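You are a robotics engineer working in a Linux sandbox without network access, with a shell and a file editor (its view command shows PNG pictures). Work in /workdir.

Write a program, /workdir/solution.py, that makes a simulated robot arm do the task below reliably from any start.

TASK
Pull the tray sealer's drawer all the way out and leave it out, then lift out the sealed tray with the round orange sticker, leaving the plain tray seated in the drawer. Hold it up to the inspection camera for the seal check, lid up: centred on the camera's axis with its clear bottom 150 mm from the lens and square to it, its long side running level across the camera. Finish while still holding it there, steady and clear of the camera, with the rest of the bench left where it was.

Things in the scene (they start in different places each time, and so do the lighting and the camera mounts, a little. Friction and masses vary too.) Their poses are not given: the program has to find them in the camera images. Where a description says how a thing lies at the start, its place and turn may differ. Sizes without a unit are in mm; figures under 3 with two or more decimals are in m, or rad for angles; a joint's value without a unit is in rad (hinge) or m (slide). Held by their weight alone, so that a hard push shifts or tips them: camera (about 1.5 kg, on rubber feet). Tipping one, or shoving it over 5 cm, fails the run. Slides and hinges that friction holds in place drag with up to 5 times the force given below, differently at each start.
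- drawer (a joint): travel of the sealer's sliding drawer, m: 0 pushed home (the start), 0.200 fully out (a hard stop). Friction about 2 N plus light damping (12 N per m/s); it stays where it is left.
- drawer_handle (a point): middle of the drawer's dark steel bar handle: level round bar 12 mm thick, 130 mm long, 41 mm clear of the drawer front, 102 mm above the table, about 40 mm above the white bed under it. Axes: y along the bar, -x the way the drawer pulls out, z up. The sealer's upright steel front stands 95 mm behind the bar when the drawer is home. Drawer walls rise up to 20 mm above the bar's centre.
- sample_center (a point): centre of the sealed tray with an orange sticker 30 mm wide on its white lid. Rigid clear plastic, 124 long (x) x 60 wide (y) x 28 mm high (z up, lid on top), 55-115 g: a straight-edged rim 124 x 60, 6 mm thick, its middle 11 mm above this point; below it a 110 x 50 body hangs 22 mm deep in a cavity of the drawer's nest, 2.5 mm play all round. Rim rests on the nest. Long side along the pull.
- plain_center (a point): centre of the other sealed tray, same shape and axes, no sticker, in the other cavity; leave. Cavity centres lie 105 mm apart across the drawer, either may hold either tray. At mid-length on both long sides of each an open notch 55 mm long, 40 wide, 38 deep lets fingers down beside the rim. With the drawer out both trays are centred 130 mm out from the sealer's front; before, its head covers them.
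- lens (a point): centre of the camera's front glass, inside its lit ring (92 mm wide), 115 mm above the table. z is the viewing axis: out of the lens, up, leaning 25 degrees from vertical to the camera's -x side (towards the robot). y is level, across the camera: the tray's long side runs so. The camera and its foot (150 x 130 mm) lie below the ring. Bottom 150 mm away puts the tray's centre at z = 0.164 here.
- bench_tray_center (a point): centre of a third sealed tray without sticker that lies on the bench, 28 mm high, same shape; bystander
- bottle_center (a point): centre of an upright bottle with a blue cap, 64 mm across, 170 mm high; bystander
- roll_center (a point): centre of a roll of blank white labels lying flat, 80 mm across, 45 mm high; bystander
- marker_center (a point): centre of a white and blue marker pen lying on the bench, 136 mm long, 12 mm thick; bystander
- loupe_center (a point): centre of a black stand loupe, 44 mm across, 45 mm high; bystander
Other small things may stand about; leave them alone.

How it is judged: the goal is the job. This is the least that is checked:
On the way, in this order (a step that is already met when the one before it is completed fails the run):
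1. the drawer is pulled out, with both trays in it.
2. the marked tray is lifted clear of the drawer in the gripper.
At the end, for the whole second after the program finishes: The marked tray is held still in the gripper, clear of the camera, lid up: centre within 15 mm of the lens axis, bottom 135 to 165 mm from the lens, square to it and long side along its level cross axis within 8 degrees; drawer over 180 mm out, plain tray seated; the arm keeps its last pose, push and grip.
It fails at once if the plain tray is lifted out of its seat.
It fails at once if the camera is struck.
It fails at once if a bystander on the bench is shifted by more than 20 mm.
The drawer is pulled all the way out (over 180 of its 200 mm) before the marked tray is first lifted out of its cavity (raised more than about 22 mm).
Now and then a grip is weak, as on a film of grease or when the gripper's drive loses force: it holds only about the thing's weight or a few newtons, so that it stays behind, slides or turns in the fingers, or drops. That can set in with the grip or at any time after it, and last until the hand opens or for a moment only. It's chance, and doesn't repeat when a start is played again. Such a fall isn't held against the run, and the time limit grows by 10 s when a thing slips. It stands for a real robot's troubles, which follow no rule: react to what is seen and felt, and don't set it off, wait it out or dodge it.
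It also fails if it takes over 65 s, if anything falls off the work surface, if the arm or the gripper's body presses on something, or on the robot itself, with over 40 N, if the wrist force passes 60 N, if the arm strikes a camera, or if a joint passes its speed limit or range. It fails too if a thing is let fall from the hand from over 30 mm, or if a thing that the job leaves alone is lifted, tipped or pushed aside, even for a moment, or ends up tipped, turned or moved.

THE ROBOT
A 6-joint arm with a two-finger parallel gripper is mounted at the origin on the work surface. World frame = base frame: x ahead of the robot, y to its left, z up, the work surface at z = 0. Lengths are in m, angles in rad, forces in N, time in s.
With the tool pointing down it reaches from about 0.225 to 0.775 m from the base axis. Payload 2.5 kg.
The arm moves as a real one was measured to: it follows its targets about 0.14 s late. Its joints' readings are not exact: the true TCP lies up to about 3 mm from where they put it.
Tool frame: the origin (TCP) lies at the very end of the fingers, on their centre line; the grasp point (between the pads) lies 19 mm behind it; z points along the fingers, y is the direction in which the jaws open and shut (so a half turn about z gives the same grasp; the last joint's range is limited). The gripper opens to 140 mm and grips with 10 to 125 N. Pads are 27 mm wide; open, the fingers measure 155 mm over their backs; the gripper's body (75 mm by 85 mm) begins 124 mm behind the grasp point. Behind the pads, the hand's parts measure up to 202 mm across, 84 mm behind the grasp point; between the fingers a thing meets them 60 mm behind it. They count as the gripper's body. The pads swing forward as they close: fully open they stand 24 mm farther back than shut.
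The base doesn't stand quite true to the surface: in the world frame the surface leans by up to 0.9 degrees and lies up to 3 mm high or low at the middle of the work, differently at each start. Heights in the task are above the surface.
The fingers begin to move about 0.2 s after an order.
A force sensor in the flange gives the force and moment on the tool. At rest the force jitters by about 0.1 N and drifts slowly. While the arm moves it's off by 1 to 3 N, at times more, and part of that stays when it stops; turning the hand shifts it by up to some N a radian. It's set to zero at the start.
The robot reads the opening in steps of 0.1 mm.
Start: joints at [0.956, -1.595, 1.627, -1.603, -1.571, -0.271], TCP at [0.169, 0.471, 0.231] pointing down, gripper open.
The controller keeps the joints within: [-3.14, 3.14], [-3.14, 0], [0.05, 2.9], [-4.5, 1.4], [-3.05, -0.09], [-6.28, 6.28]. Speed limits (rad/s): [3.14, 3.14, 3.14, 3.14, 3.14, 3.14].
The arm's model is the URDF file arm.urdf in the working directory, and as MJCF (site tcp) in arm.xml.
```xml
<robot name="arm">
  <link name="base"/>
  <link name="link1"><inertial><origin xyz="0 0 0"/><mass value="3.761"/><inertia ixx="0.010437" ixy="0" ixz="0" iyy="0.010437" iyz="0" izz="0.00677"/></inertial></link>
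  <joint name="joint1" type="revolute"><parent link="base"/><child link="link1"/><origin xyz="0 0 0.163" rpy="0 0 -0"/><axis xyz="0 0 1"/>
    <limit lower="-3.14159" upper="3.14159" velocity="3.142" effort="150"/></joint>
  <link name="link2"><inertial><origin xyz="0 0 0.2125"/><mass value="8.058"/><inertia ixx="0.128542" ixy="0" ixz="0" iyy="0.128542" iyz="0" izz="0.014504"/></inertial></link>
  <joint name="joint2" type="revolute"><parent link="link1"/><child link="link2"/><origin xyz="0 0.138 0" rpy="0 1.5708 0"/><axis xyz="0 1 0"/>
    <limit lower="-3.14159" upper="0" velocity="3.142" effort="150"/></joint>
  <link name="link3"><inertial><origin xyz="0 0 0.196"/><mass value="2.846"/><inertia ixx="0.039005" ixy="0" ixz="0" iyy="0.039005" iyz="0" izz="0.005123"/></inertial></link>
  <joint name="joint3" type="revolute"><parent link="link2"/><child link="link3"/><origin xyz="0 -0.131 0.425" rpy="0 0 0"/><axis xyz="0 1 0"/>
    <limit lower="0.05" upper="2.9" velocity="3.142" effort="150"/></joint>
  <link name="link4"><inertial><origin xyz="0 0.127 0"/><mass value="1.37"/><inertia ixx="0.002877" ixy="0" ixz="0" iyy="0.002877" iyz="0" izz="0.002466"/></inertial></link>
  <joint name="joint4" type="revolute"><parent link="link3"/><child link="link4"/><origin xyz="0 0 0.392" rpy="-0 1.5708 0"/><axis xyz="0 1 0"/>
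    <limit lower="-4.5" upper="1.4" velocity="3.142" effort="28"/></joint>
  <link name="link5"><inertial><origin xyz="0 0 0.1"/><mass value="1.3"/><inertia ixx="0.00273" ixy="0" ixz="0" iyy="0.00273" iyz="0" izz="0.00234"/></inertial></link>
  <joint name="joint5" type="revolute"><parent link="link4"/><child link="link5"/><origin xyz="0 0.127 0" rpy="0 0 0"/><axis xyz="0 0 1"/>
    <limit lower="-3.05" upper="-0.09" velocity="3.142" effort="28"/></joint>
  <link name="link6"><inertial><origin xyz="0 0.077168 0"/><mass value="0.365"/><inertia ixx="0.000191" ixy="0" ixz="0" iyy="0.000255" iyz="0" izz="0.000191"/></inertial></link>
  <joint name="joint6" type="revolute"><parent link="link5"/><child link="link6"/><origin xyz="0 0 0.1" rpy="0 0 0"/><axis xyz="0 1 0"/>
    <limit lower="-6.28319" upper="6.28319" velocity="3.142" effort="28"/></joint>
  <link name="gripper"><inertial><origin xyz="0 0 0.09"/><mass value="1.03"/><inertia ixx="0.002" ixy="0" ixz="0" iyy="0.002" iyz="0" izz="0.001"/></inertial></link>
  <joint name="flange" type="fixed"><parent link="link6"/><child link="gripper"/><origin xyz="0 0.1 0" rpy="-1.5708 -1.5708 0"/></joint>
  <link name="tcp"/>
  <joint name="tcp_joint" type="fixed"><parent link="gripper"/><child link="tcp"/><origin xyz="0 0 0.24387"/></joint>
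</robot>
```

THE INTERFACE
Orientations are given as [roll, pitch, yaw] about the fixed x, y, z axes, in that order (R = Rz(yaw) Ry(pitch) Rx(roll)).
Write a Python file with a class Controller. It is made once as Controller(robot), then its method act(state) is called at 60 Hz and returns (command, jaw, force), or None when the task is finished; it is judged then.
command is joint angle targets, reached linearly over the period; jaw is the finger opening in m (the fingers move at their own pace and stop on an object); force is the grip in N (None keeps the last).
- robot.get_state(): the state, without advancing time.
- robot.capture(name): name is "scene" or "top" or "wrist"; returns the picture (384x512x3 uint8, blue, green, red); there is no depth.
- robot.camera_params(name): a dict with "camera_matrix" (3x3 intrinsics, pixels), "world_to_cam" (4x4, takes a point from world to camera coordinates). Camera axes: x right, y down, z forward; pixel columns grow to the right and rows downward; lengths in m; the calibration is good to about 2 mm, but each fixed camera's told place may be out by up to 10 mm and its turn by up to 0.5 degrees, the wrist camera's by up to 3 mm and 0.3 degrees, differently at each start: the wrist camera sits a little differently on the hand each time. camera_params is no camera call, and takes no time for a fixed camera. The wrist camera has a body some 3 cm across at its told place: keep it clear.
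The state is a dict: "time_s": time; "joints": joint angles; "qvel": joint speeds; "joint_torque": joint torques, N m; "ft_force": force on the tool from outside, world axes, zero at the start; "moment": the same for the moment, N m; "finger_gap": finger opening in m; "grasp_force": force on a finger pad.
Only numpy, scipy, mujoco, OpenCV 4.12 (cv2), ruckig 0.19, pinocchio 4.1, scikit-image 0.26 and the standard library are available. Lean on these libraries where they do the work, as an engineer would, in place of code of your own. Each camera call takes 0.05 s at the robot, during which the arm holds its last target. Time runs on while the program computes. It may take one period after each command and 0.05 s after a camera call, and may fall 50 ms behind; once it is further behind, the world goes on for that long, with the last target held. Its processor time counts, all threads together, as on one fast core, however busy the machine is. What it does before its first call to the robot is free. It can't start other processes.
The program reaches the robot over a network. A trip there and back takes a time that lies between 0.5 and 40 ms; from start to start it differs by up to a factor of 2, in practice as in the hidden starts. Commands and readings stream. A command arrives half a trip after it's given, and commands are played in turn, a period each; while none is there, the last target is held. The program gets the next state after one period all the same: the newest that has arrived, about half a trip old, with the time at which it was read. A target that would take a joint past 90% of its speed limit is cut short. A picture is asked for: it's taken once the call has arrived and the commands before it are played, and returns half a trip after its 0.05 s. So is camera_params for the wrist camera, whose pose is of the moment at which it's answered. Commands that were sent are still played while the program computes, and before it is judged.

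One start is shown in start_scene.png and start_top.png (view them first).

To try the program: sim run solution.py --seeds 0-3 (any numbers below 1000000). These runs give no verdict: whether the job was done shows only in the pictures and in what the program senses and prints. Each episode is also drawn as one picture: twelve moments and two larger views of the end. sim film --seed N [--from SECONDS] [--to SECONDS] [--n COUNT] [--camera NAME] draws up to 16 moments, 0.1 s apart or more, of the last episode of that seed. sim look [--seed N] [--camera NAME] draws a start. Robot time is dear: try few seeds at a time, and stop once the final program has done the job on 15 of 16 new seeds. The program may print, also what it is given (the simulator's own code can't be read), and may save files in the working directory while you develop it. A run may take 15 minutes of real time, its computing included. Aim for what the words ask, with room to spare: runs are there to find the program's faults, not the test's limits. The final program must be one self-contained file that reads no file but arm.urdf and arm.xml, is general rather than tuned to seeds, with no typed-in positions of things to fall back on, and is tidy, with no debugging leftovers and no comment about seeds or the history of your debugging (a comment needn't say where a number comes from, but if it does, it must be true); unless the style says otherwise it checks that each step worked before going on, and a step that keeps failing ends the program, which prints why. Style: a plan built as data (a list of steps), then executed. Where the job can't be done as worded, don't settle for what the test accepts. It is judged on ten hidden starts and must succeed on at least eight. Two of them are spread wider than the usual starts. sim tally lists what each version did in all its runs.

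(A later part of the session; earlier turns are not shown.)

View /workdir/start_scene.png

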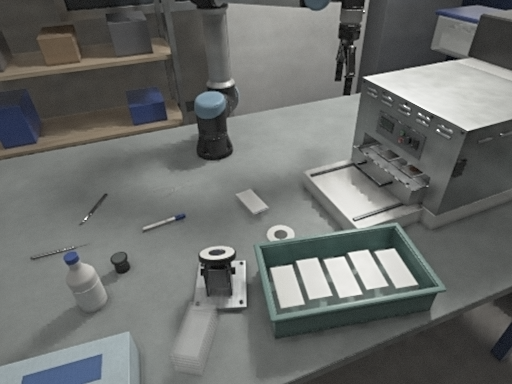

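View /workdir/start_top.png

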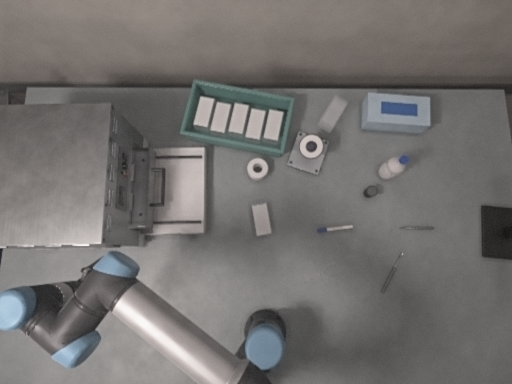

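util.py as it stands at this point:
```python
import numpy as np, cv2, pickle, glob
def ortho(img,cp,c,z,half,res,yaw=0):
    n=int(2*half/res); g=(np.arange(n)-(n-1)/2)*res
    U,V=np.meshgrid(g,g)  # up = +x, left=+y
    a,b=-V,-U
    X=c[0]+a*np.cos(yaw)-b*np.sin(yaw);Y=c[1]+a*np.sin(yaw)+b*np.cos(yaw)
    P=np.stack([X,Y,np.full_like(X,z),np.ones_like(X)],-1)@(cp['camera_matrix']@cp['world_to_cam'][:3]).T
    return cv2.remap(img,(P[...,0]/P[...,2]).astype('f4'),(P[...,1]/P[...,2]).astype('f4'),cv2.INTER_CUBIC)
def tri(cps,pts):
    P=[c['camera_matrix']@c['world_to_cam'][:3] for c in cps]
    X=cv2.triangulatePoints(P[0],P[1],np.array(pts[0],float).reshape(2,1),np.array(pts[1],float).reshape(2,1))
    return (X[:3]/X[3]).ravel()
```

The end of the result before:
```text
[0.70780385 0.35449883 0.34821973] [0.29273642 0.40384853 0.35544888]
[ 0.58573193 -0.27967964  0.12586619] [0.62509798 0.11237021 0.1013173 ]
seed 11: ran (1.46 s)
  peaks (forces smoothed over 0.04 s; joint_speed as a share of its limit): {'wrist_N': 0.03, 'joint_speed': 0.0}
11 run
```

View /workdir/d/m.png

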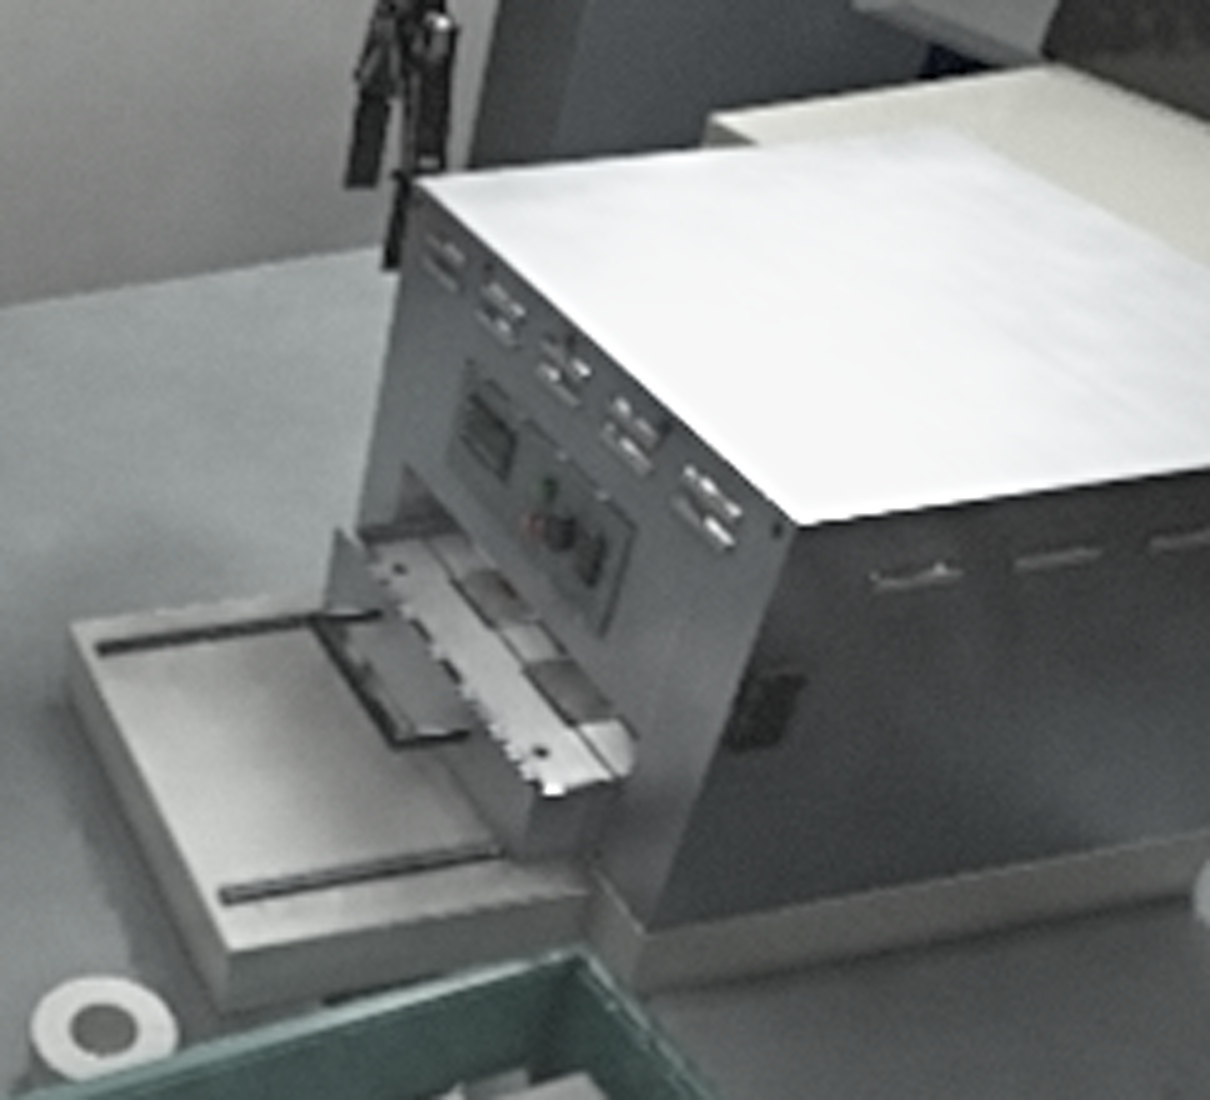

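```bash
cd /workdir; python -c "
from util import *
fs=sorted(glob.glob('d/p_*'));r=[]
for f in fs:
    d=pickle.load(open(f,'rb'))
    r.append(np.vstack([ortho(*d['top'],(0.52,-0.18),0.115,0.2,0.0013),ortho(*d['scene'],(0.52,-0.18),0.115,0.2,0.0013),ortho(*d['top'],(0.5,0.25),0.064,0.2,0.0013)]))
cv2.imwrite('d/m.png',np.vstack([np.hstack(r[:6]),np.hstack(r[6:])]))
"
```

View /workdir/d/m.png

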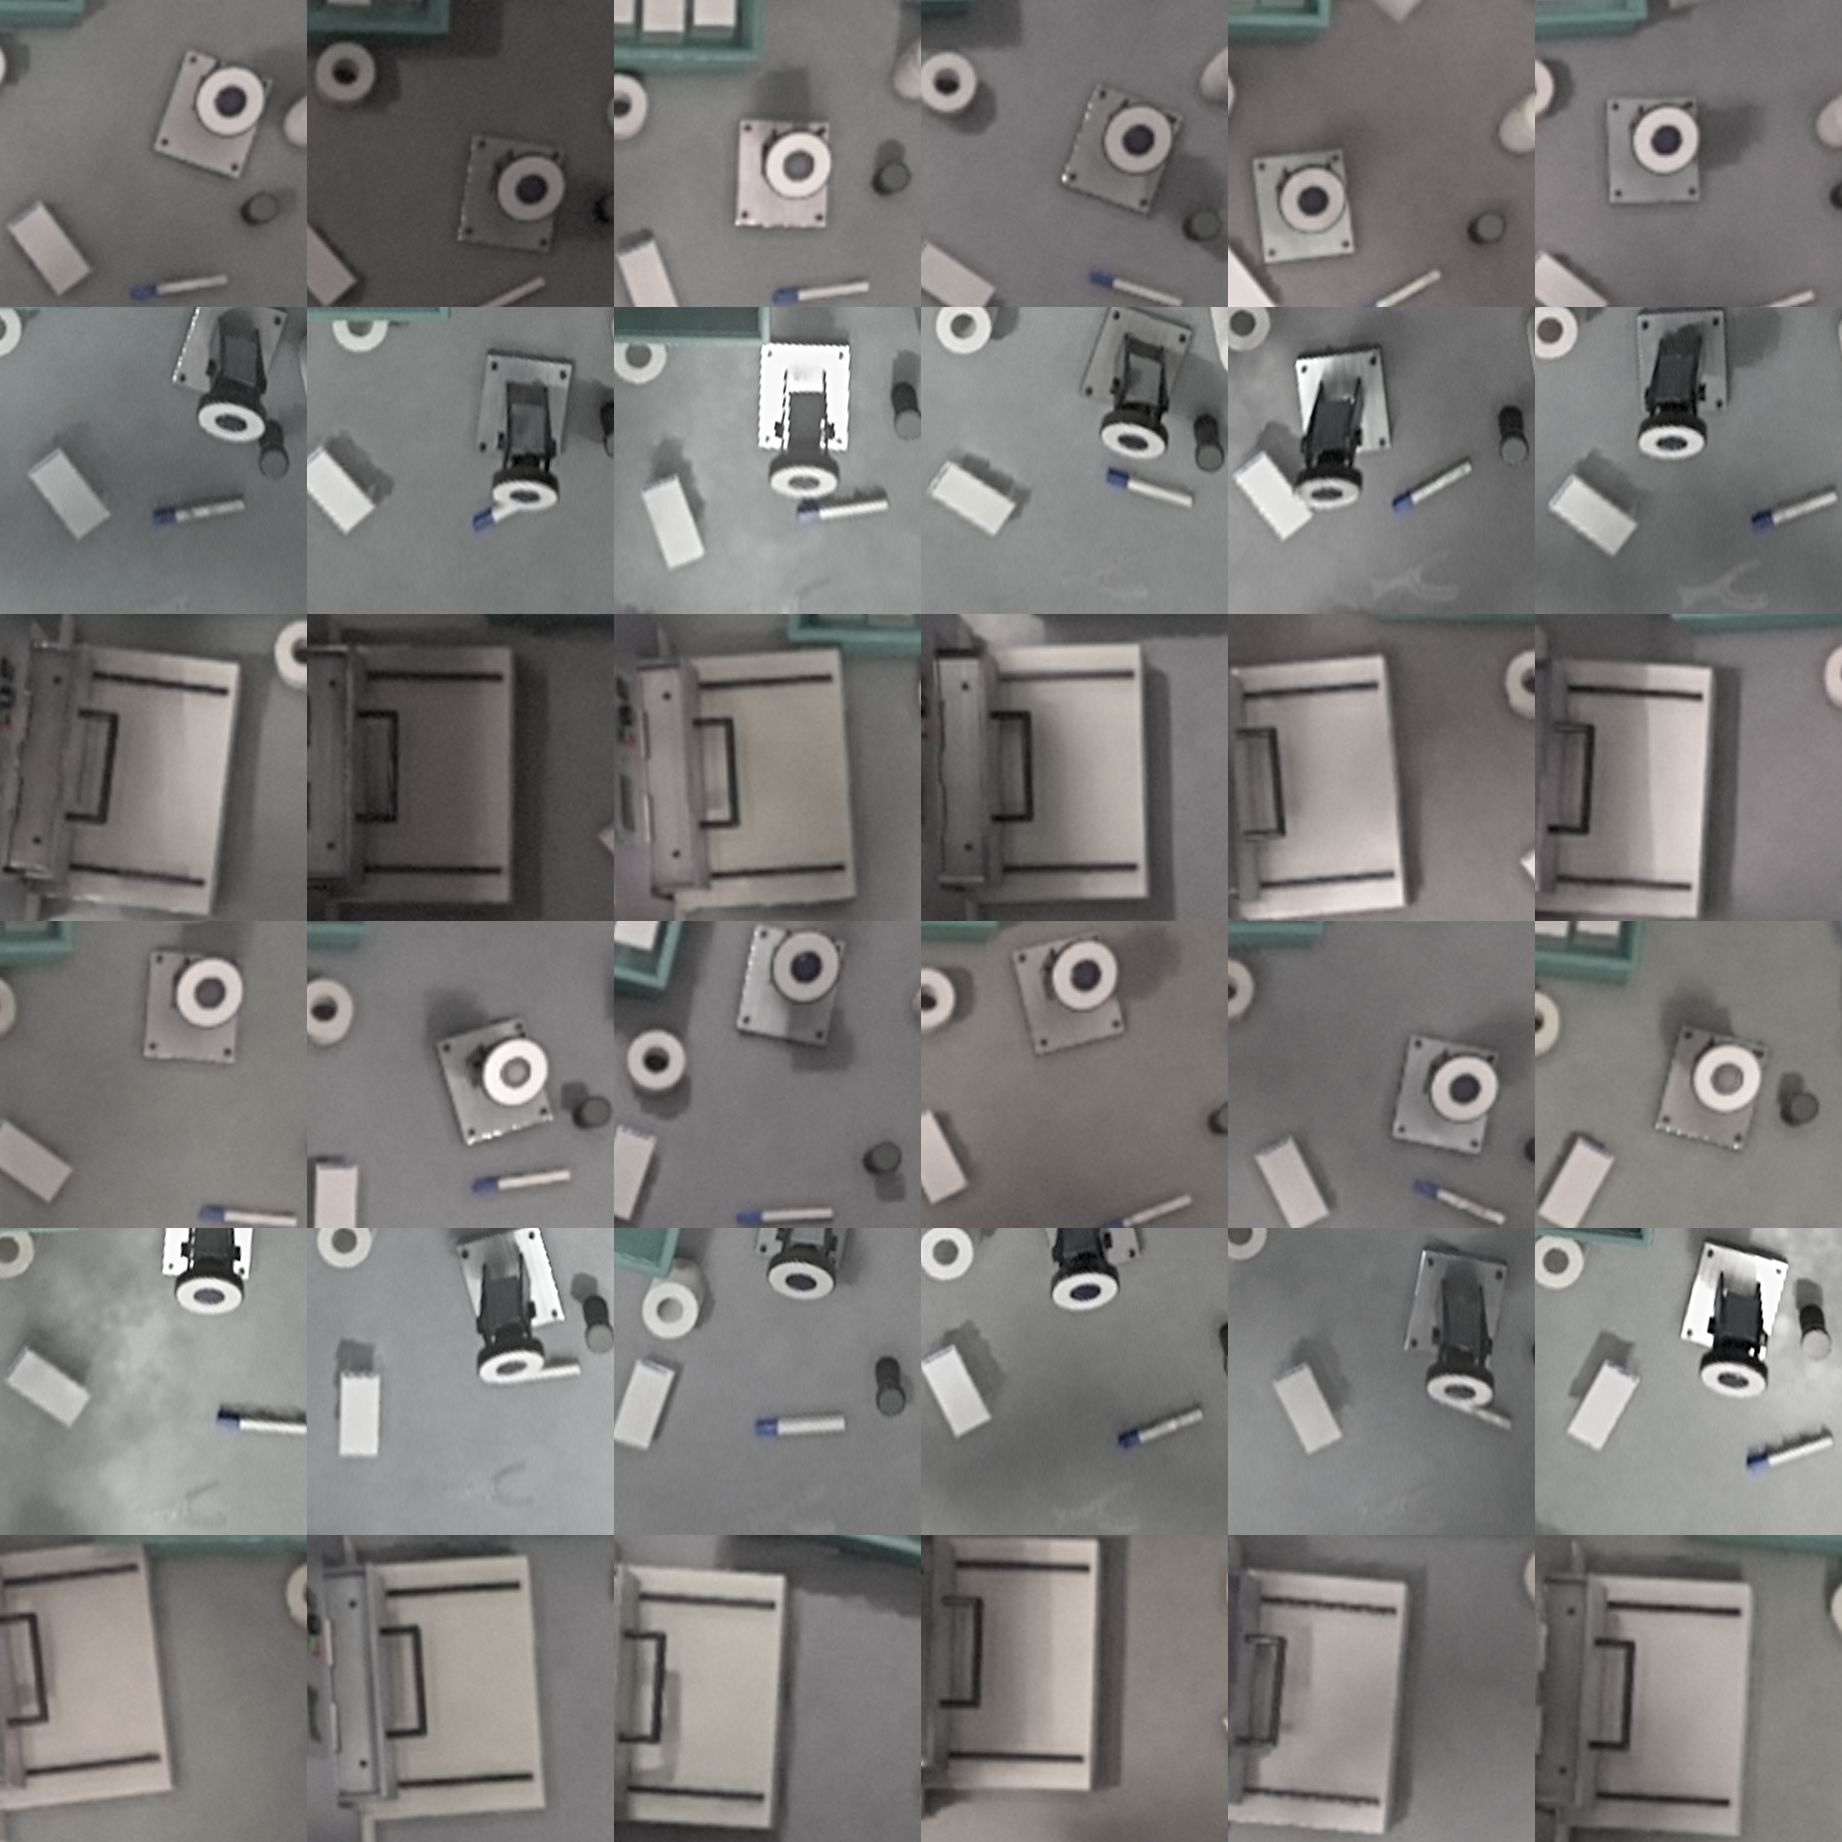

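```bash
cd /workdir; cat > base.py <<'E'
import os
from dataclasses import dataclass

import cv2
import mujoco
import numpy as np
from ruckig import InputParameter, Ruckig, Trajectory
from scipy.ndimage import map_coordinates, maximum_filter
from scipy.optimize import least_squares
from scipy.spatial.transform import Rotation

cv2.setNumThreads(1)
DT = 1 / 60
BAR_HEIGHT=0.102; BED_HEIGHT=0.064; RAIL_Y=0.125; BAR_HALF=0.065
LENS_HEIGHT=0.115; LENS_LEAN=np.radians(25); RING_OUTER=0.043; RING_INNER=0.019

def pose(xyz=(0, 0, 0), rpy=(0, 0, 0)):
    T = np.eye(4)
    T[:3, :3] = Rotation.from_euler("xyz", rpy).as_matrix()
    T[:3, 3] = xyz
    return T

def apply(T, points):
    return np.asarray(points) @ T[:3, :3].T + T[:3, 3]

def shifted(T, offset):
    T = T.copy()
    T[:3, 3] += offset
    return T

def rotvec(R):
    return Rotation.from_matrix(R[:3, :3]).as_rotvec()

def heading(T):
    return np.arctan2(-T[0, 1], T[1, 1])

class View:
    def __init__(self, image, params):
        self.image = image
        self.P = params["camera_matrix"] @ params["world_to_cam"][:3]
        self.origin = np.linalg.inv(params["world_to_cam"])[:3, 3]
        self.shade = np.log(cv2.cvtColor(image, cv2.COLOR_BGR2GRAY).astype(np.float32) + 8)

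    def project(self, points):
        h = points @ self.P[:, :3].T + self.P[:, 3]
        return h[..., :2] / h[..., 2:]

    def sample(self, pixels, layer=None):
        layer = self.shade if layer is None else layer
        return map_coordinates(layer, [pixels[..., 1], pixels[..., 0]], order=1, mode="nearest")

    def on_plane(self, pixel, z):
        ray = np.linalg.solve(self.P[:, :3], [*pixel, 1])
        return self.origin + ray * (z - self.origin[2]) / ray[2]

CELL = 0.003
GRID = np.stack(np.meshgrid(np.arange(0.1, 0.95, CELL), np.arange(-0.65, 0.65, CELL), indexing="ij"), -1)

def plan_map(view, z):
    return view.sample(view.project(np.dstack([GRID, np.full(GRID.shape[:2], z)])))

def stroke_kernel(segments, yaw, half):
    n = int(half / CELL)
    kernel = np.zeros((2 * n + 1, 2 * n + 1), np.float32)
    for a, b in segments:
        cells = apply(pose(rpy=(0, 0, yaw)), np.linspace((*a, 0), (*b, 0), 40))[:, :2] / CELL + n
        np.add.at(kernel, tuple(np.round(cells).astype(int).T), 1 / 40)
    return kernel

def spot_handle(top):
    handle = [((0, -BAR_HALF), (0, BAR_HALF))] + [((0, y), (0.035, y)) for y in (-BAR_HALF, BAR_HALF)]
    rails = [((-0.135, y), (0.01, y)) for y in (-RAIL_Y, RAIL_Y)]
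    lines = [cv2.GaussianBlur(np.minimum(cv2.morphologyEx(plan_map(top, z), cv2.MORPH_BLACKHAT, np.ones((9, 9))), 0.6), (0, 0), 1)
             for z in (BAR_HEIGHT, BED_HEIGHT)]
    bed = cv2.blur(lines[1], (5, 5))
    blank = [((-0.03,-0.1),(-0.03,0.1)),((-0.07,-0.1),(-0.07,0.1)),((-0.11,-0.1),(-0.11,0.1))]
    best = (-np.inf, None)
    for yaw in np.radians(np.arange(50, 131, 2)):
        score = sum(w*cv2.filter2D(m, -1, stroke_kernel(s, yaw, 0.19), borderType=cv2.BORDER_CONSTANT) for m, s, w in zip(lines+[bed], (handle, rails, blank),(1,1,-1)))/5
        cell = np.unravel_index(score.argmax(), score.shape)
        if score[cell] > best[0]:
            best = (score[cell], pose((*GRID[cell], BAR_HEIGHT), (0, 0, yaw)))
    return best

def circle(r, n=48):
    a = np.linspace(0, 2 * np.pi, n, endpoint=False)
    return r * np.stack([np.cos(a), np.sin(a), 0 * a], -1)

def lens_pose(xyz, yaw):
    return pose(xyz, (0, -LENS_LEAN, yaw))

def ring_contrast(view, T, shifts):
    white, rim, glass = (view.sample(view.project(apply(T, circle(r,24)) + shifts[:, None])) for r in (0.036, 0.047, 0.010))
    inner=view.sample(view.project(apply(T, circle(0.026,24)) + shifts[:, None]))
    return np.minimum(white-rim,0.4).mean(1) + 0.5*np.minimum(inner-glass,0.4).mean(1) - np.abs(white-inner).mean(1)-white.std(1)

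def spot_lens(top, scene):
    n=17; r=np.hypot(*np.mgrid[-n:n+1,-n:n+1])*CELL
    t=((r>RING_INNER)&(r<RING_OUTER)).astype(np.float32)
    score=np.pad(cv2.matchTemplate(plan_map(top,LENS_HEIGHT),t,cv2.TM_CCOEFF_NORMED),n)
    peaks=np.argwhere((score==maximum_filter(score,15))&(score>0.2))
    peaks=sorted(map(tuple,peaks),key=lambda c:-score[c])[:8]
    g=np.arange(-8,9)*0.003
    shifts=np.stack(np.meshgrid(g,g,[0]),-1).reshape(-1,3)
    out=[]
    for c in peaks:
        T=lens_pose((*GRID[c],LENS_HEIGHT),0)
        a=ring_contrast(top,T,shifts/3); b=ring_contrast(scene,T,shifts*1.5).max()
        out.append((a.max()+b,a.max(),b,score[c],shifted(T,shifts[a.argmax()]/3)))
    return sorted(out,key=lambda o:-o[0])
E
python -c "
from util import *
from base import *
import time
np.set_printoptions(precision=3,suppress=True)
for f in sorted(glob.glob('d/p_*')):
    d=pickle.load(open(f,'rb'));t=time.time()
    top,sc=View(*d['top']),View(*d['scene'])
    s,T=spot_handle(top);print(round(s,2),T[:2,3],round(np.degrees(heading(T))),round(time.time()-t,2),end=' | ')
    for o in spot_lens(top,sc)[:2]: print(np.array(o[:4]),o[4][:2,3],end=' ')
    print()
"
```

```text
0.52 [0.49  0.298] 82 4.0 | [0.752 0.565 0.187 0.747] [ 0.588 -0.281] [0.395 0.36  0.036 0.723] [0.633 0.052] 
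0.51 [0.493 0.328] 90 3.99 | [0.915 0.554 0.361 0.789] [ 0.474 -0.273] [ 0.306  0.316 -0.01   0.709] [ 0.625 -0.03 ] 
0.52 [0.487 0.289] 92 4.22 | [1.005 0.553 0.452 0.698] [ 0.505 -0.221] [ 0.353  0.395 -0.042  0.683] [0.582 0.014] 
0.51 [0.493 0.301] 92 3.98 | [0.66  0.566 0.094 0.735] [ 0.537 -0.264] [ 0.295  0.299 -0.004  0.68 ] [ 0.613 -0.014] 
0.43 [0.475 0.376] 94 4.13 | [0.639 0.466 0.173 0.531] [ 0.46  -0.091] [0.429 0.388 0.041 0.739] [0.596 0.049] 
0.48 [0.478 0.37 ] 86 4.14 | [1.086 0.579 0.506 0.772] [ 0.538 -0.151] [0.364 0.35  0.014 0.678] [0.605 0.034] 
0.52 [0.52  0.388] 96 4.49 | [1.072 0.569 0.503 0.831] [ 0.627 -0.254] [ 0.399  0.416 -0.017  0.716] [0.608 0.037] 
0.54 [0.502 0.295] 94 3.96 | [0.833 0.579 0.253 0.772] [ 0.522 -0.251] [0.39  0.359 0.031 0.67 ] [ 0.604 -0.003] 
0.52 [0.493 0.379] 86 3.87 | [0.904 0.562 0.342 0.595] [ 0.66  -0.231] [ 0.265 -0.07   0.335  0.401] [ 0.618 -0.186] 
0.48 [0.538 0.367] 88 3.95 | [0.957 0.575 0.382 0.773] [ 0.649 -0.194] [0.392 0.371 0.022 0.685] [0.618 0.014] 
0.38 [0.49  0.373] 84 4.11 | [0.876 0.544 0.333 0.772] [ 0.501 -0.289] [ 0.346  0.353 -0.008  0.703] [0.631 0.024] 
0.53 [0.484 0.322] 86 4.11 | [0.742 0.566 0.176 0.854] [ 0.514 -0.231] [0.383 0.36  0.023 0.655] [0.588 0.025]
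```

```bash
cd /workdir; cat >> base.py <<'E'

class Kinematics:
    def __init__(self):
        self.model = mujoco.MjModel.from_xml_path("arm.xml")
        self.data = mujoco.MjData(self.model)

    def forward(self, q):
        self.data.qpos[:] = q
        mujoco.mj_kinematics(self.model, self.data)
        T = np.eye(4)
        T[:3, :3] = self.data.site_xmat[0].reshape(3, 3)
        T[:3, 3] = self.data.site_xpos[0]
        return T

    def inverse(self, T, q):
        q, J = np.array(q), np.zeros((6, 6))
        for _ in range(30):
            now = self.forward(q)
            error = np.r_[T[:3, 3] - now[:3, 3], rotvec(T @ now.T * 1) if 0 else rotvec(T[:3, :3] @ now[:3, :3].T)]
            if np.abs(error).max() < 2e-5:
                return q
            mujoco.mj_comPos(self.model, self.data)
            mujoco.mj_jacSite(self.model, self.data, J[:3], J[3:], 0)
            q += np.linalg.solve(J.T @ J + 1e-6 * np.eye(6), J.T @ error)
        raise RuntimeError('ik')

def tool_down(xyz, yaw):
    return pose(xyz, (np.pi, 0, yaw))

class Arm:
    def __init__(self, robot):
        self.robot=robot; self.kin=Kinematics()
        self.state=robot.get_state(); self.q=np.array(self.state['joints']); self.target=self.kin.forward(self.q)
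        self.jaw=0.14; self.force=20
    def hold(self, t):
        for _ in range(round(t/DT)): yield
    def move(self, goal, speed=0.5, acc=1.5):
        start=self.target; d=goal[:3,3]-start[:3,3]; w=rotvec(goal[:3,:3]@start[:3,:3].T)
        L=max(np.linalg.norm(d),0.3*np.linalg.norm(w),1e-5)
        i=InputParameter(1); i.target_position=[L]; i.max_velocity=[speed]; i.max_acceleration=[acc]; i.max_jerk=[8*acc]
        tr=Trajectory(1); Ruckig(1).calculate(i,tr)
        for t in np.arange(DT,tr.duration+DT,DT):
            s=tr.at_time(min(t,tr.duration))[0][0]/L
            T=shifted(start,s*d); T[:3,:3]=Rotation.from_rotvec(s*w).as_matrix()@start[:3,:3]
            self.target=T; self.q=self.kin.inverse(T,self.q); yield
E
cat base.py > ex.py; cat >> ex.py <<'E'
import pickle,time
class Controller:
    def __init__(s,r):
        s.r=r; s.a=Arm(r); s.g=s.run(); s.log={}; s.tr=[]
    def snap(s,n,cam='wrist'):
        yield from s.a.hold(0.35)
        s.log[n]=(s.r.capture(cam),s.r.camera_params(cam)); s.log[n+'_T']=s.a.kin.forward(s.a.state['joints']); print(n,s.a.state['time_s'])
    def run(s):
        a=s.a
        top,sc=[View(s.r.capture(n),s.r.camera_params(n)) for n in('top','scene')]
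        H=spot_handle(top)[1]; L=spot_lens(top,sc)[0][4]; s.log['H']=H; s.log['L']=L
        hy=heading(H)
        a.jaw=0.14
        yield from a.move(shifted(a.target,(0,0,0.19)))
        yield from a.move(tool_down((*apply(H,(-0.16,0,0))[:2],0.42),0))
        def look(p,yaw,tilt,d):
            return pose(p,(0,0,yaw))@pose(rpy=tilt)@pose(rpy=(np.pi,0,0))@pose((-0.055,0.021,-d))
        yield from a.move(look(L[:3,3],0,(0,0,0),0.11)); yield from s.snap('l1')
        yield from a.move(look(L[:3,3],0,(-0.45,0,0),0.13)); yield from s.snap('l2')
        yield from a.move(look(apply(H,(-0.08,0,0)),hy-np.pi/2,(0,0,0),0.12)); yield from s.snap('h1')
        yield from a.move(look(apply(H,(-0.01,0,0)),hy-np.pi/2,(0.3,0,0),0.10)); yield from s.snap('h2')
        pickle.dump(s.log,open(f'/workdir/d/e_{time.time():.3f}.pkl','wb'))
    def act(s,st):
        s.a.state=st
        try: next(s.g)
        except StopIteration: return None
        return s.a.q,s.a.jaw,s.a.force
E
sim run ex.py --seeds 0-2; python -c "
from util import *
r=[]
for f in sorted(glob.glob('d/e_*')):
    d=pickle.load(open(f,'rb'))
    r.append(np.hstack([d[k][0] for k in ['l1','l2','h1','h2']]))
    print((np.linalg.inv(d['h1_T'])@np.linalg.inv(d['h1'][1]['world_to_cam']))[:3,3],(np.linalg.inv(d['l1_T'])@np.linalg.inv(d['l1'][1]['world_to_cam']))[:3,3])
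cv2.imwrite('d/m.png',np.vstack(r))"
```

View /workdir/d/m.png

```text
seed 0: ran (10.78 s, 1.34 s of it while the program computed)
  peaks (forces smoothed over 0.04 s; joint_speed as a share of its limit): {'wrist_N': 1.99, 'joint_speed': 0.42}
  printed:
    l1 5.4417
    l2 6.5917
    h1 8.4
    h2 9.4333
seed 1: ran (10.12 s, 1.23 s of it while the program computed)
  peaks (forces smoothed over 0.04 s; joint_speed as a share of its limit): {'wrist_N': 1.98, 'joint_speed': 0.42}
  printed:
    l1 5.0667
    l2 6.225
    h1 7.7417
    h2 8.775
seed 2: ran (10.75 s, 1.27 s of it while the program computed)
  peaks (forces smoothed over 0.04 s; joint_speed as a share of its limit): {'wrist_N': 1.99, 'joint_speed': 0.42}
  printed:
    l1 5.4
    l2 6.5583
    h1 8.3583
    h2 9.3917
seed 0 drawn, picture: /workdir/pics/film_15_0.png
seed 1 drawn, picture: /workdir/pics/film_15_1.png
seed 2 drawn, picture: /workdir/pics/film_15_2.png
3 run
[ 0.06533871 -0.02123519 -0.22435133] [ 0.06534213 -0.0211749  -0.2243414 ]
[ 0.06535979 -0.02123995 -0.22433564] [ 0.06534469 -0.02114946 -0.22432328]
[ 0.06533615 -0.02122261 -0.22438524] [ 0.06535411 -0.02117853 -0.22437638]
```

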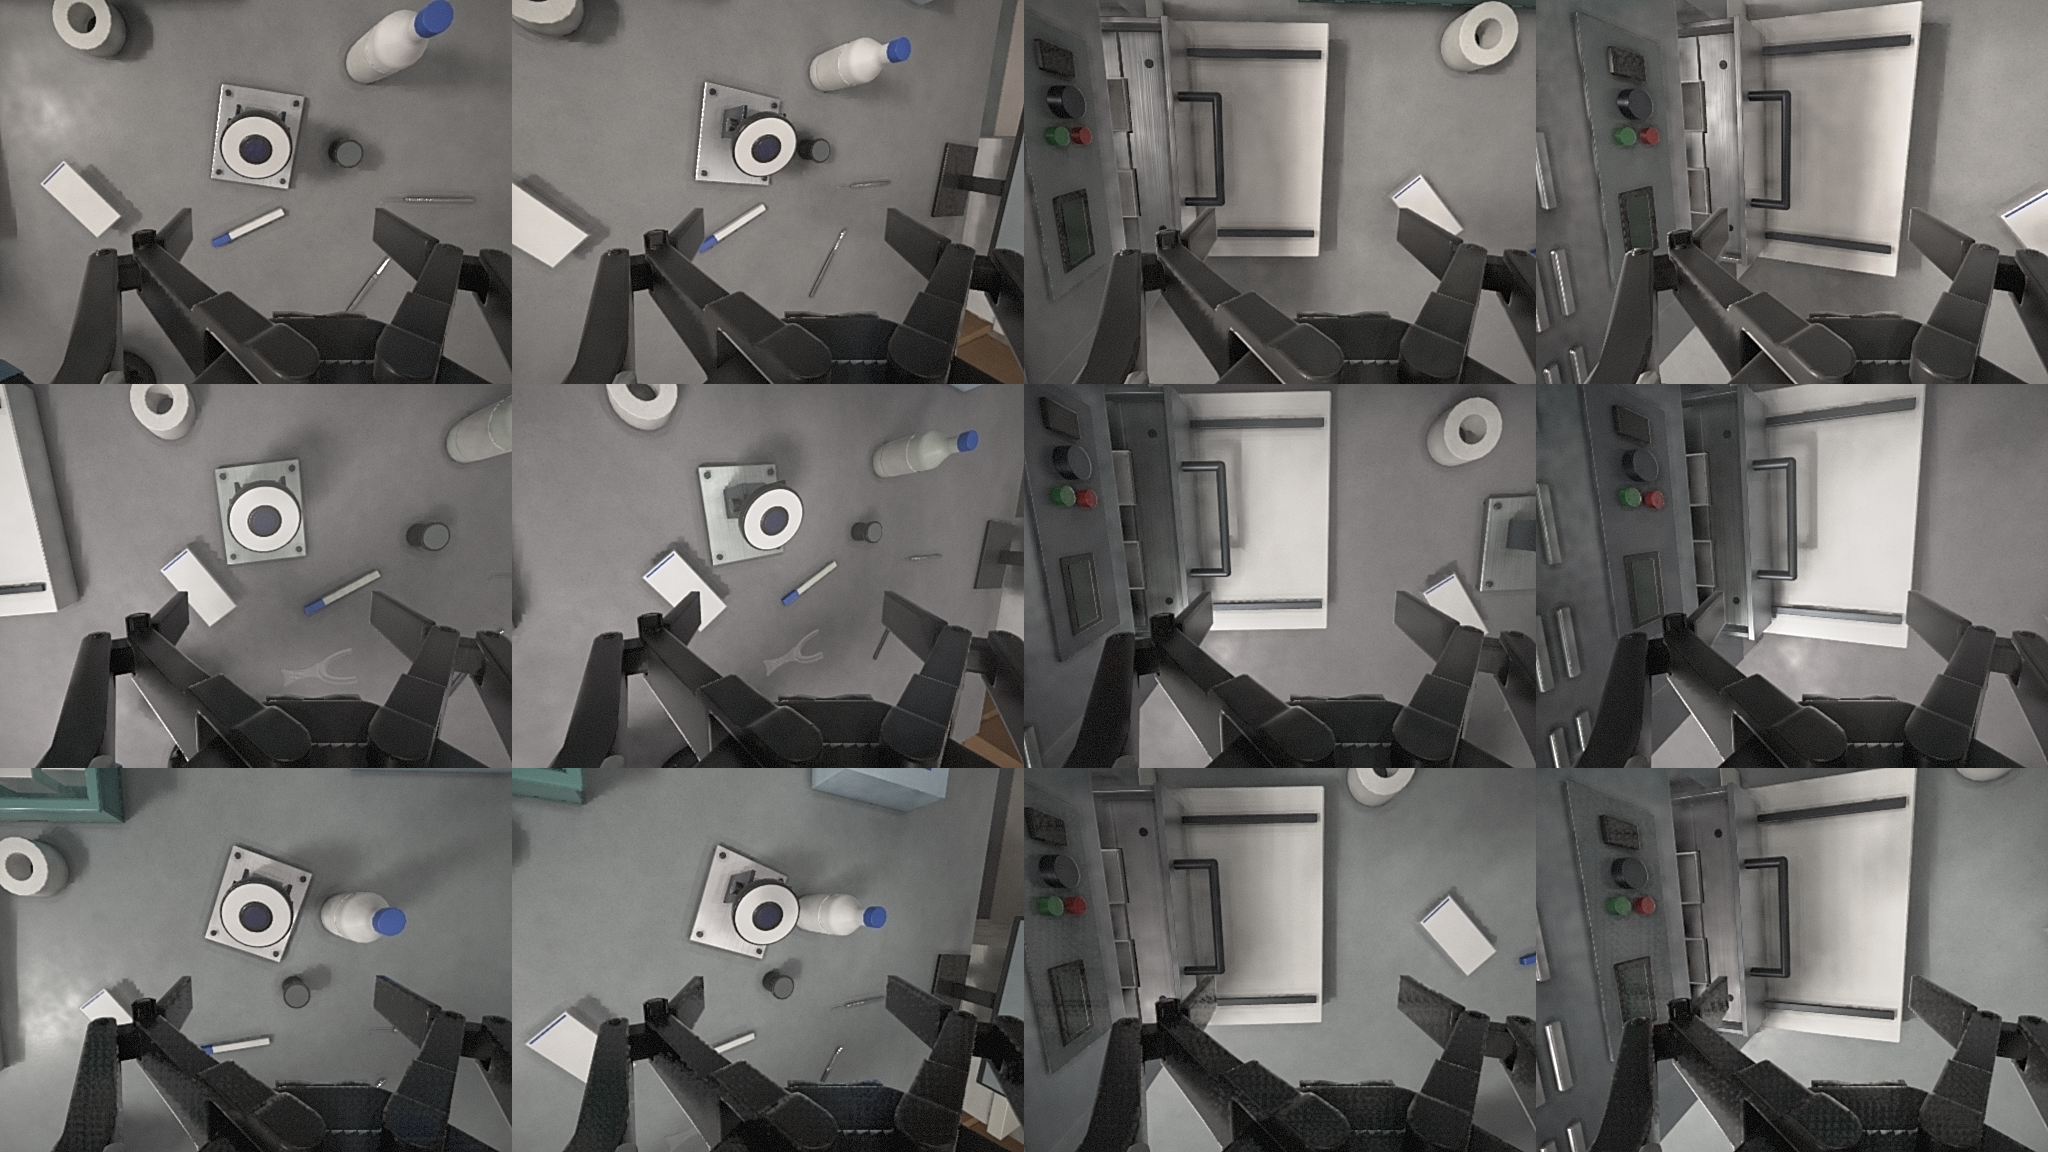

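```bash
cd /workdir; cat > fit.py <<'E'
from base import *
from scipy.ndimage import gaussian_filter1d
@dataclass
class Outline:
    points: np.ndarray
    along: np.ndarray
    half_width: np.ndarray

def segment(a,b,half_width=0.0,n=14):
    return np.c_[np.linspace(a,b,n), np.tile(np.subtract(b,a)/np.linalg.norm(np.subtract(b,a)),(n,1)), np.full(n,half_width)]
def ring(r,n=60):
    p=circle(r,n); return np.c_[p,np.cross((0,0,1),p)/r,np.zeros(n)]

def trace(view,T,model,reach):
    X=apply(T,model[:,:3]); px=view.project(X)
    t=view.project(X+1e-3*model[:,3:6]@T[:3,:3].T)-px
    normal=np.stack([-t[:,1],t[:,0]],-1)/np.linalg.norm(t,axis=1,keepdims=True)
    half=(model[:,6]*270/np.linalg.norm(X-view.origin,axis=1))[:,None]
    s=np.arange(-reach,reach+0.01,0.25)
    def fall(o):
        at=lambda k: view.sample(px[:,None]+(s+o+k)[...,None]*normal[:,None],view.grey)
        return at(-0.75)-at(0.75)
    r=np.where(half>0,np.sqrt(np.maximum(fall(-half),0)*np.maximum(-fall(half),0)),fall(0*half))
    r=gaussian_filter1d(r,2,axis=1)
    k=r.argmax(1)
    ok=(r.max(1)>5)&(k>0)&(k<len(s)-1)
    return px+s[k][:,None]*normal,normal,ok

def fit(views,make,x,model,reaches=(12,5,3),prior=None):
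    x=np.array(x,float)
    for reach in reaches:
        T,m=make(x,model)
        found=[trace(v,T,m,reach) for v in views]
        def res(x):
            T,m=make(x,model)
            return np.concatenate([((v.project(apply(T,m[:,:3]))-p)*n).sum(1)[ok] for v,(p,n,ok) in zip(views,found)])
        o=least_squares(res,x,loss='cauchy',f_scale=reach/6,x_scale='jac'); x=o.x
    return x,(np.abs(o.fun)<1).sum()/len(m)/len(views),np.median(np.abs(o.fun))
E
cat > t.py <<'E'
from util import *
from fit import *
np.set_printoptions(precision=4,suppress=True,linewidth=200)
def V(a):
    v=View(*a); v.grey=cv2.cvtColor(a[0],cv2.COLOR_BGR2GRAY).astype('f4'); return v
R=[]
for f in sorted(glob.glob('d/e_*')):
    d=pickle.load(open(f,'rb'))
    vs=[V(d['l1']),V(d['l2'])]
    x,*q=fit(vs,lambda x,m:(lens_pose(x[:3],x[3]),ring(0.043)),[*d['L'][:3,3],0],None);print('ring4',x,np.degrees(x[3]),q)
    x,*q=fit(vs,lambda x,m:(pose(x[:3],(0,-x[4],x[3])),ring(x[5])),[*x,0.436,0.043],None,(3,3));print('ring6',x,np.degrees(x[3:5]),q)
    R.append(np.hstack([ortho(*d['l1'],x[:2],0.01,0.12,0.0005,x[3]),cv2.resize(d['l1'][0][100:196,210:306],None,fx=5,fy=5,interpolation=cv2.INTER_CUBIC),cv2.resize(d['l2'][0][100:196,210:306],None,fx=5,fy=5,interpolation=cv2.INTER_CUBIC)]))
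    vs=[V(d['h1']),V(d['h2'])]
    def mk(x,m):
        return pose(x[:3],(0,0,x[3])),np.vstack([segment((0,-.05,0),(0,.05,0),.006,24)]+[segment((.012,s*x[4],0),(.035,s*x[4],0),.005,6) for s in(-1,1)]+[segment((-.125,s*x[5],x[6]),(0.0,s*x[5],x[6]),.006) for s in(-1,1)])
    x,*q=fit(vs,mk,[*d['H'][:3,3],heading(d['H']),.065,.125,-.038],None);print('H',x,np.degrees(x[3]),q,d['H'][:3,3])
cv2.imwrite('d/m.png',np.vstack(R))
E
python t.py
```

View /workdir/d/m.png

```text
ring4 [ 0.4644 -0.2736  0.1097 -0.255 ] -14.61257479671699 [np.float64(0.975), np.float64(0.29153227040417506)]
ring6 [ 0.4645 -0.2735  0.1111 -0.1595  0.4494  0.0423] [-9.1411 25.7511] [np.float64(1.0), np.float64(0.09806728072679205)]
H [ 0.4816  0.3239  0.1037  1.5612  0.0654  0.128  -0.052 ] 89.4517793986936 [np.float64(0.984375), np.float64(0.04719587898891548)] [0.493 0.328 0.102]
ring4 [ 0.4663 -0.1027  0.1123  0.1532] 8.77629469678097 [np.float64(1.0), np.float64(0.19730611281249408)]
ring6 [ 0.4664 -0.1024  0.1134  0.1115  0.4282  0.0424] [ 6.3879 24.536 ] [np.float64(1.0), np.float64(0.027511612658540963)]
H [ 0.4929  0.1233  0.0935  1.6612  0.0682  0.1281 -0.0189] 95.18139383001561 [np.float64(0.25), np.float64(0.10659922732999316)] [0.475 0.376 0.102]
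ring4 [ 0.5801 -0.2821  0.1137 -0.2536] -14.527919610522963 [np.float64(1.0), np.float64(0.17567879837608713)]
ring6 [ 0.5802 -0.2817  0.1145 -0.3095  0.4427  0.0424] [-17.7308  25.3648] [np.float64(1.0), np.float64(0.08999684741999986)]
H [ 0.4821  0.2976  0.1029  1.459   0.0634  0.1291 -0.0428] 83.59455575420412 [np.float64(0.7109375), np.float64(0.11522519726154092)] [0.49  0.298 0.102]
```

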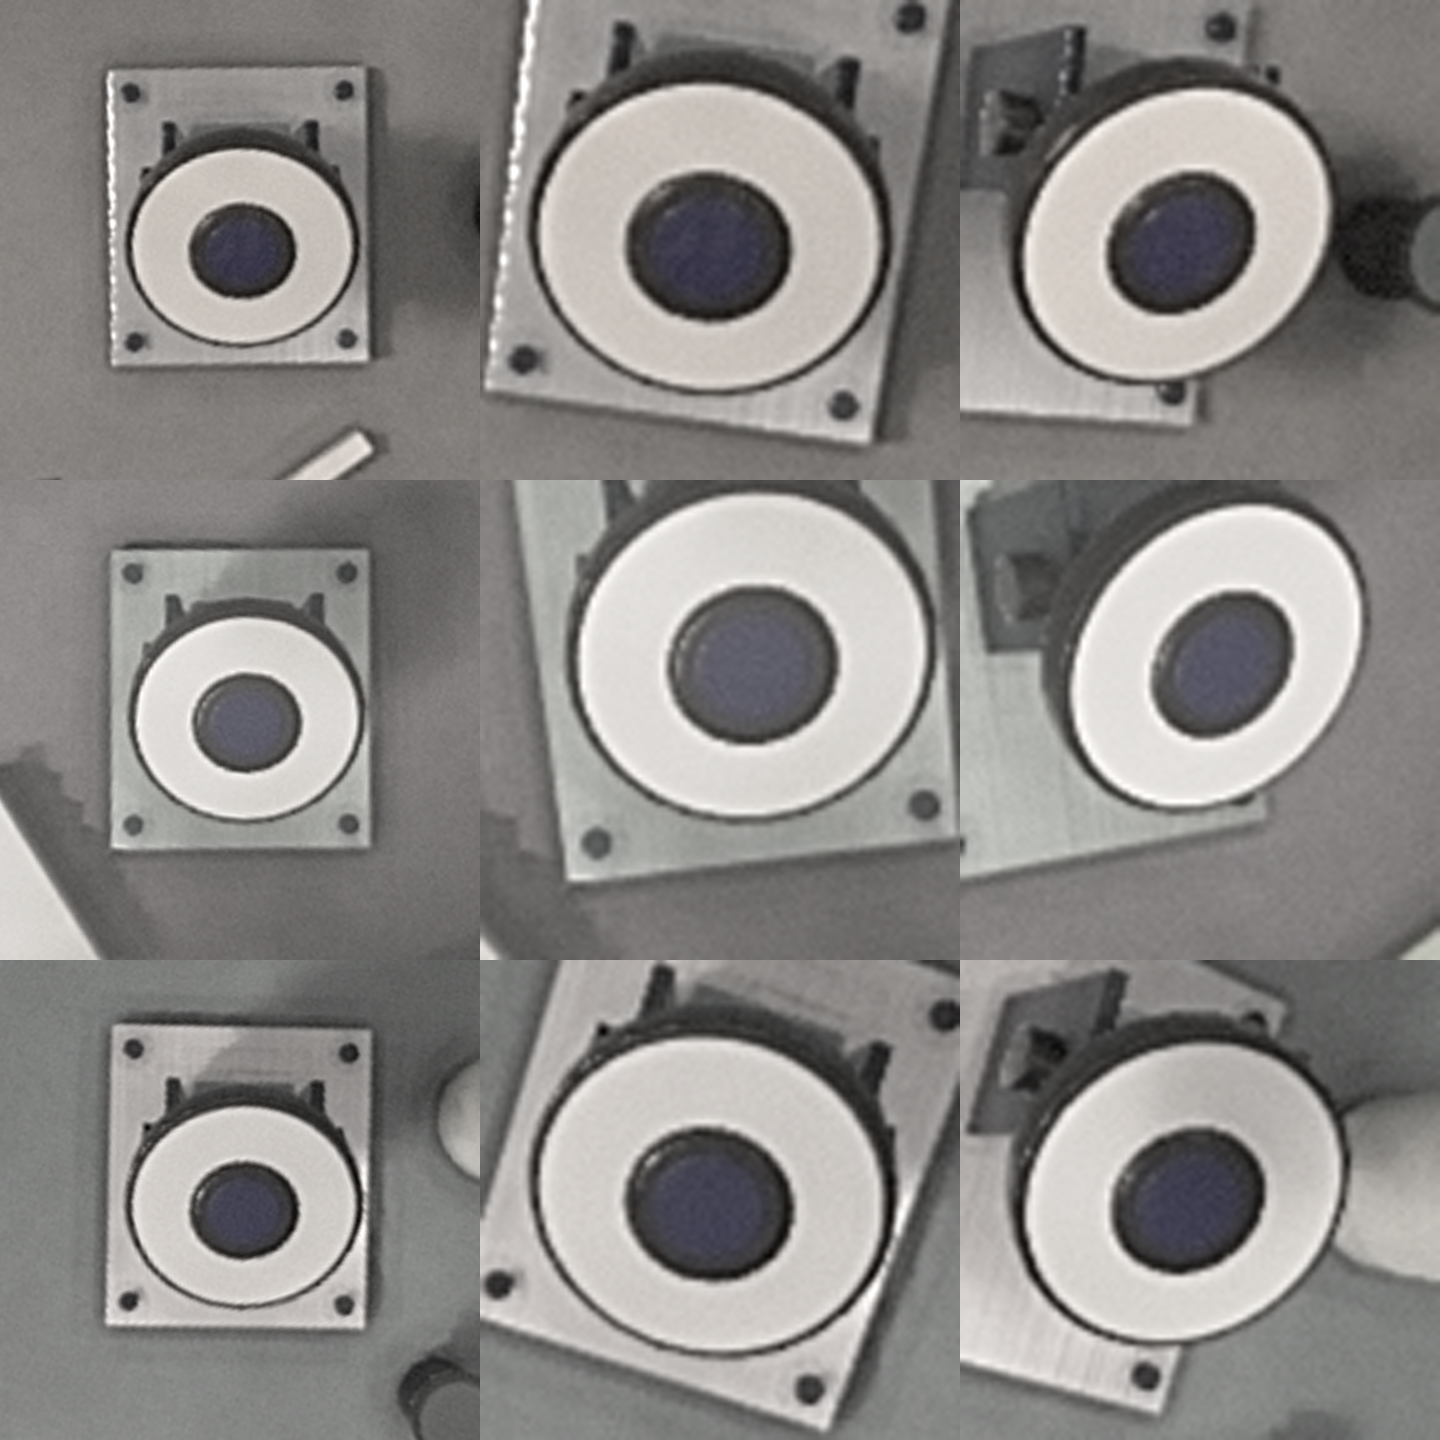

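```bash
cd /workdir; cat > fit.py <<'E'
from base import *
from scipy.ndimage import gaussian_filter1d

def segment(a,b,half_width=0.0,n=14):
    return np.c_[np.linspace(a,b,n), np.tile(np.subtract(b,a)/np.linalg.norm(np.subtract(b,a)),(n,1)), np.full(n,half_width)]
def ring(r,n=60):
    p=circle(r,n); return np.c_[p,np.cross((0,0,1),p)/r,np.zeros(n)]

def trace(view,T,model,slack,reach):
    X=apply(T,model[:,:3]); px=view.project(X)
    t=view.project(X+1e-3*model[:,3:6]@T[:3,:3].T)-px
    normal=np.stack([-t[:,1],t[:,0]],-1)/np.linalg.norm(t,axis=1,keepdims=True)
    half=(model[:,6]*270/np.linalg.norm(X-view.origin,axis=1))[:,None]
    s=np.arange(-1.5*slack-reach,1.5*slack+reach+0.01,0.25)
    def fall(o):
        at=lambda k: view.sample(px[:,None]+(s+o+k)[...,None]*normal[:,None],view.grey)
        return at(-0.75)-at(0.75)
    r=np.where(half>0,np.sqrt(np.maximum(fall(-half),0)*np.maximum(-fall(half),0)),np.maximum(fall(0*half),0))
    shifts=np.mgrid[-slack:slack+1,-slack:slack+1].reshape(2,-1)
    offs=normal@shifts
    votes=np.take_along_axis(gaussian_filter1d(np.sqrt(r),5,axis=1),np.round((offs-s[0])/0.25).astype(int),1).sum(0)
    gap=np.abs(s-offs[:,[votes.argmax()]])
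    r=gaussian_filter1d(r,2,axis=1)*(gap<=reach)
    k=r.argmax(1)
    ok=(r.max(1)>4)&(gap[np.arange(len(k)),k]<reach-0.3)
    return px+s[k][:,None]*normal,normal,ok

def fit(views,make,x,sig,passes=((24,4),(3,3),(0,2))):
    x0=x=np.array(x,float)
    for slack,reach in passes:
        T,m=make(x)
        found=[trace(v,T,m,slack,reach) for v in views]
        def res(x):
            T,m=make(x)
            return np.concatenate([((v.project(apply(T,m[:,:3]))-p)*n).sum(1)[ok] for v,(p,n,ok) in zip(views,found)]+[0.5*(x-x0)/sig])
        o=least_squares(res,x,loss='soft_l1',f_scale=0.3,x_scale=sig); x=o.x
    e=np.abs(o.fun[:-len(x)])
    return x,round((e<1).sum()/len(m)/len(views),2),np.median(e).round(2)
def V(a):
    v=View(*a); v.grey=cv2.cvtColor(a[0],cv2.COLOR_BGR2GRAY).astype('f4'); return v
def mk(x):
    return pose(x[:3],(0,0,x[3])),np.vstack([segment((0,-.05,0),(0,.05,0),.006,24)]+[segment((.012,s*x[4],0),(.035,s*x[4],0),.005,6) for s in(-1,1)]+[segment((-.125,s*x[5],x[6]),(0.0,s*x[5],x[6]),.006) for s in(-1,1)])
def fitH(vs,H): return fit(vs,mk,[*H[:3,3],heading(H),.065,.125,-.038],[.02,.02,.01,.05,.005,.005,.01])
E
cat > t.py <<'E'
from util import *
from fit import *
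np.set_printoptions(precision=4,suppress=True,linewidth=200)
for f in sorted(glob.glob('d/e_*')):
    d=pickle.load(open(f,'rb'))
    vs=[V(d['l1']),V(d['l2'])]
    x,*q=fit(vs,lambda x:(pose(x[:3],(0,-x[4],x[3])),ring(x[5])),[*d['L'][:3,3],0,0.436,0.0424],[.02,.02,.01,.5,.02,.002]);print('ring6',x,np.degrees(x[3:5]),q)
    x,*q=fitH([V(d['h1']),V(d['h2'])],d['H']);print('H',x,np.degrees(x[3]),q,d['H'][:3,3])
E
python t.py
```

```text
ring6 [ 0.4645 -0.2735  0.1112 -0.1559  0.4489  0.0423] [-8.9315 25.7181] [np.float64(1.0), np.float64(0.01)]
H [ 0.4816  0.324   0.1035  1.5621  0.0655  0.1273 -0.0498] 89.49908265934697 [np.float64(0.98), np.float64(0.04)] [0.493 0.328 0.102]
ring6 [ 0.4664 -0.1023  0.1134  0.114   0.4294  0.0425] [ 6.532  24.6035] [np.float64(1.0), np.float64(0.03)]
H [ 0.483   0.3661  0.1007  1.6548  0.0677  0.1192 -0.0216] 94.81280782541266 [np.float64(0.83), np.float64(0.19)] [0.475 0.376 0.102]
ring6 [ 0.5802 -0.2818  0.1145 -0.312   0.4437  0.0425] [-17.8759  25.4249] [np.float64(1.0), np.float64(0.04)]
H [ 0.4791  0.2979  0.1029  1.4587  0.0664  0.1282 -0.0481] 83.57991875483233 [np.float64(0.96), np.float64(0.05)] [0.49  0.298 0.102]
```

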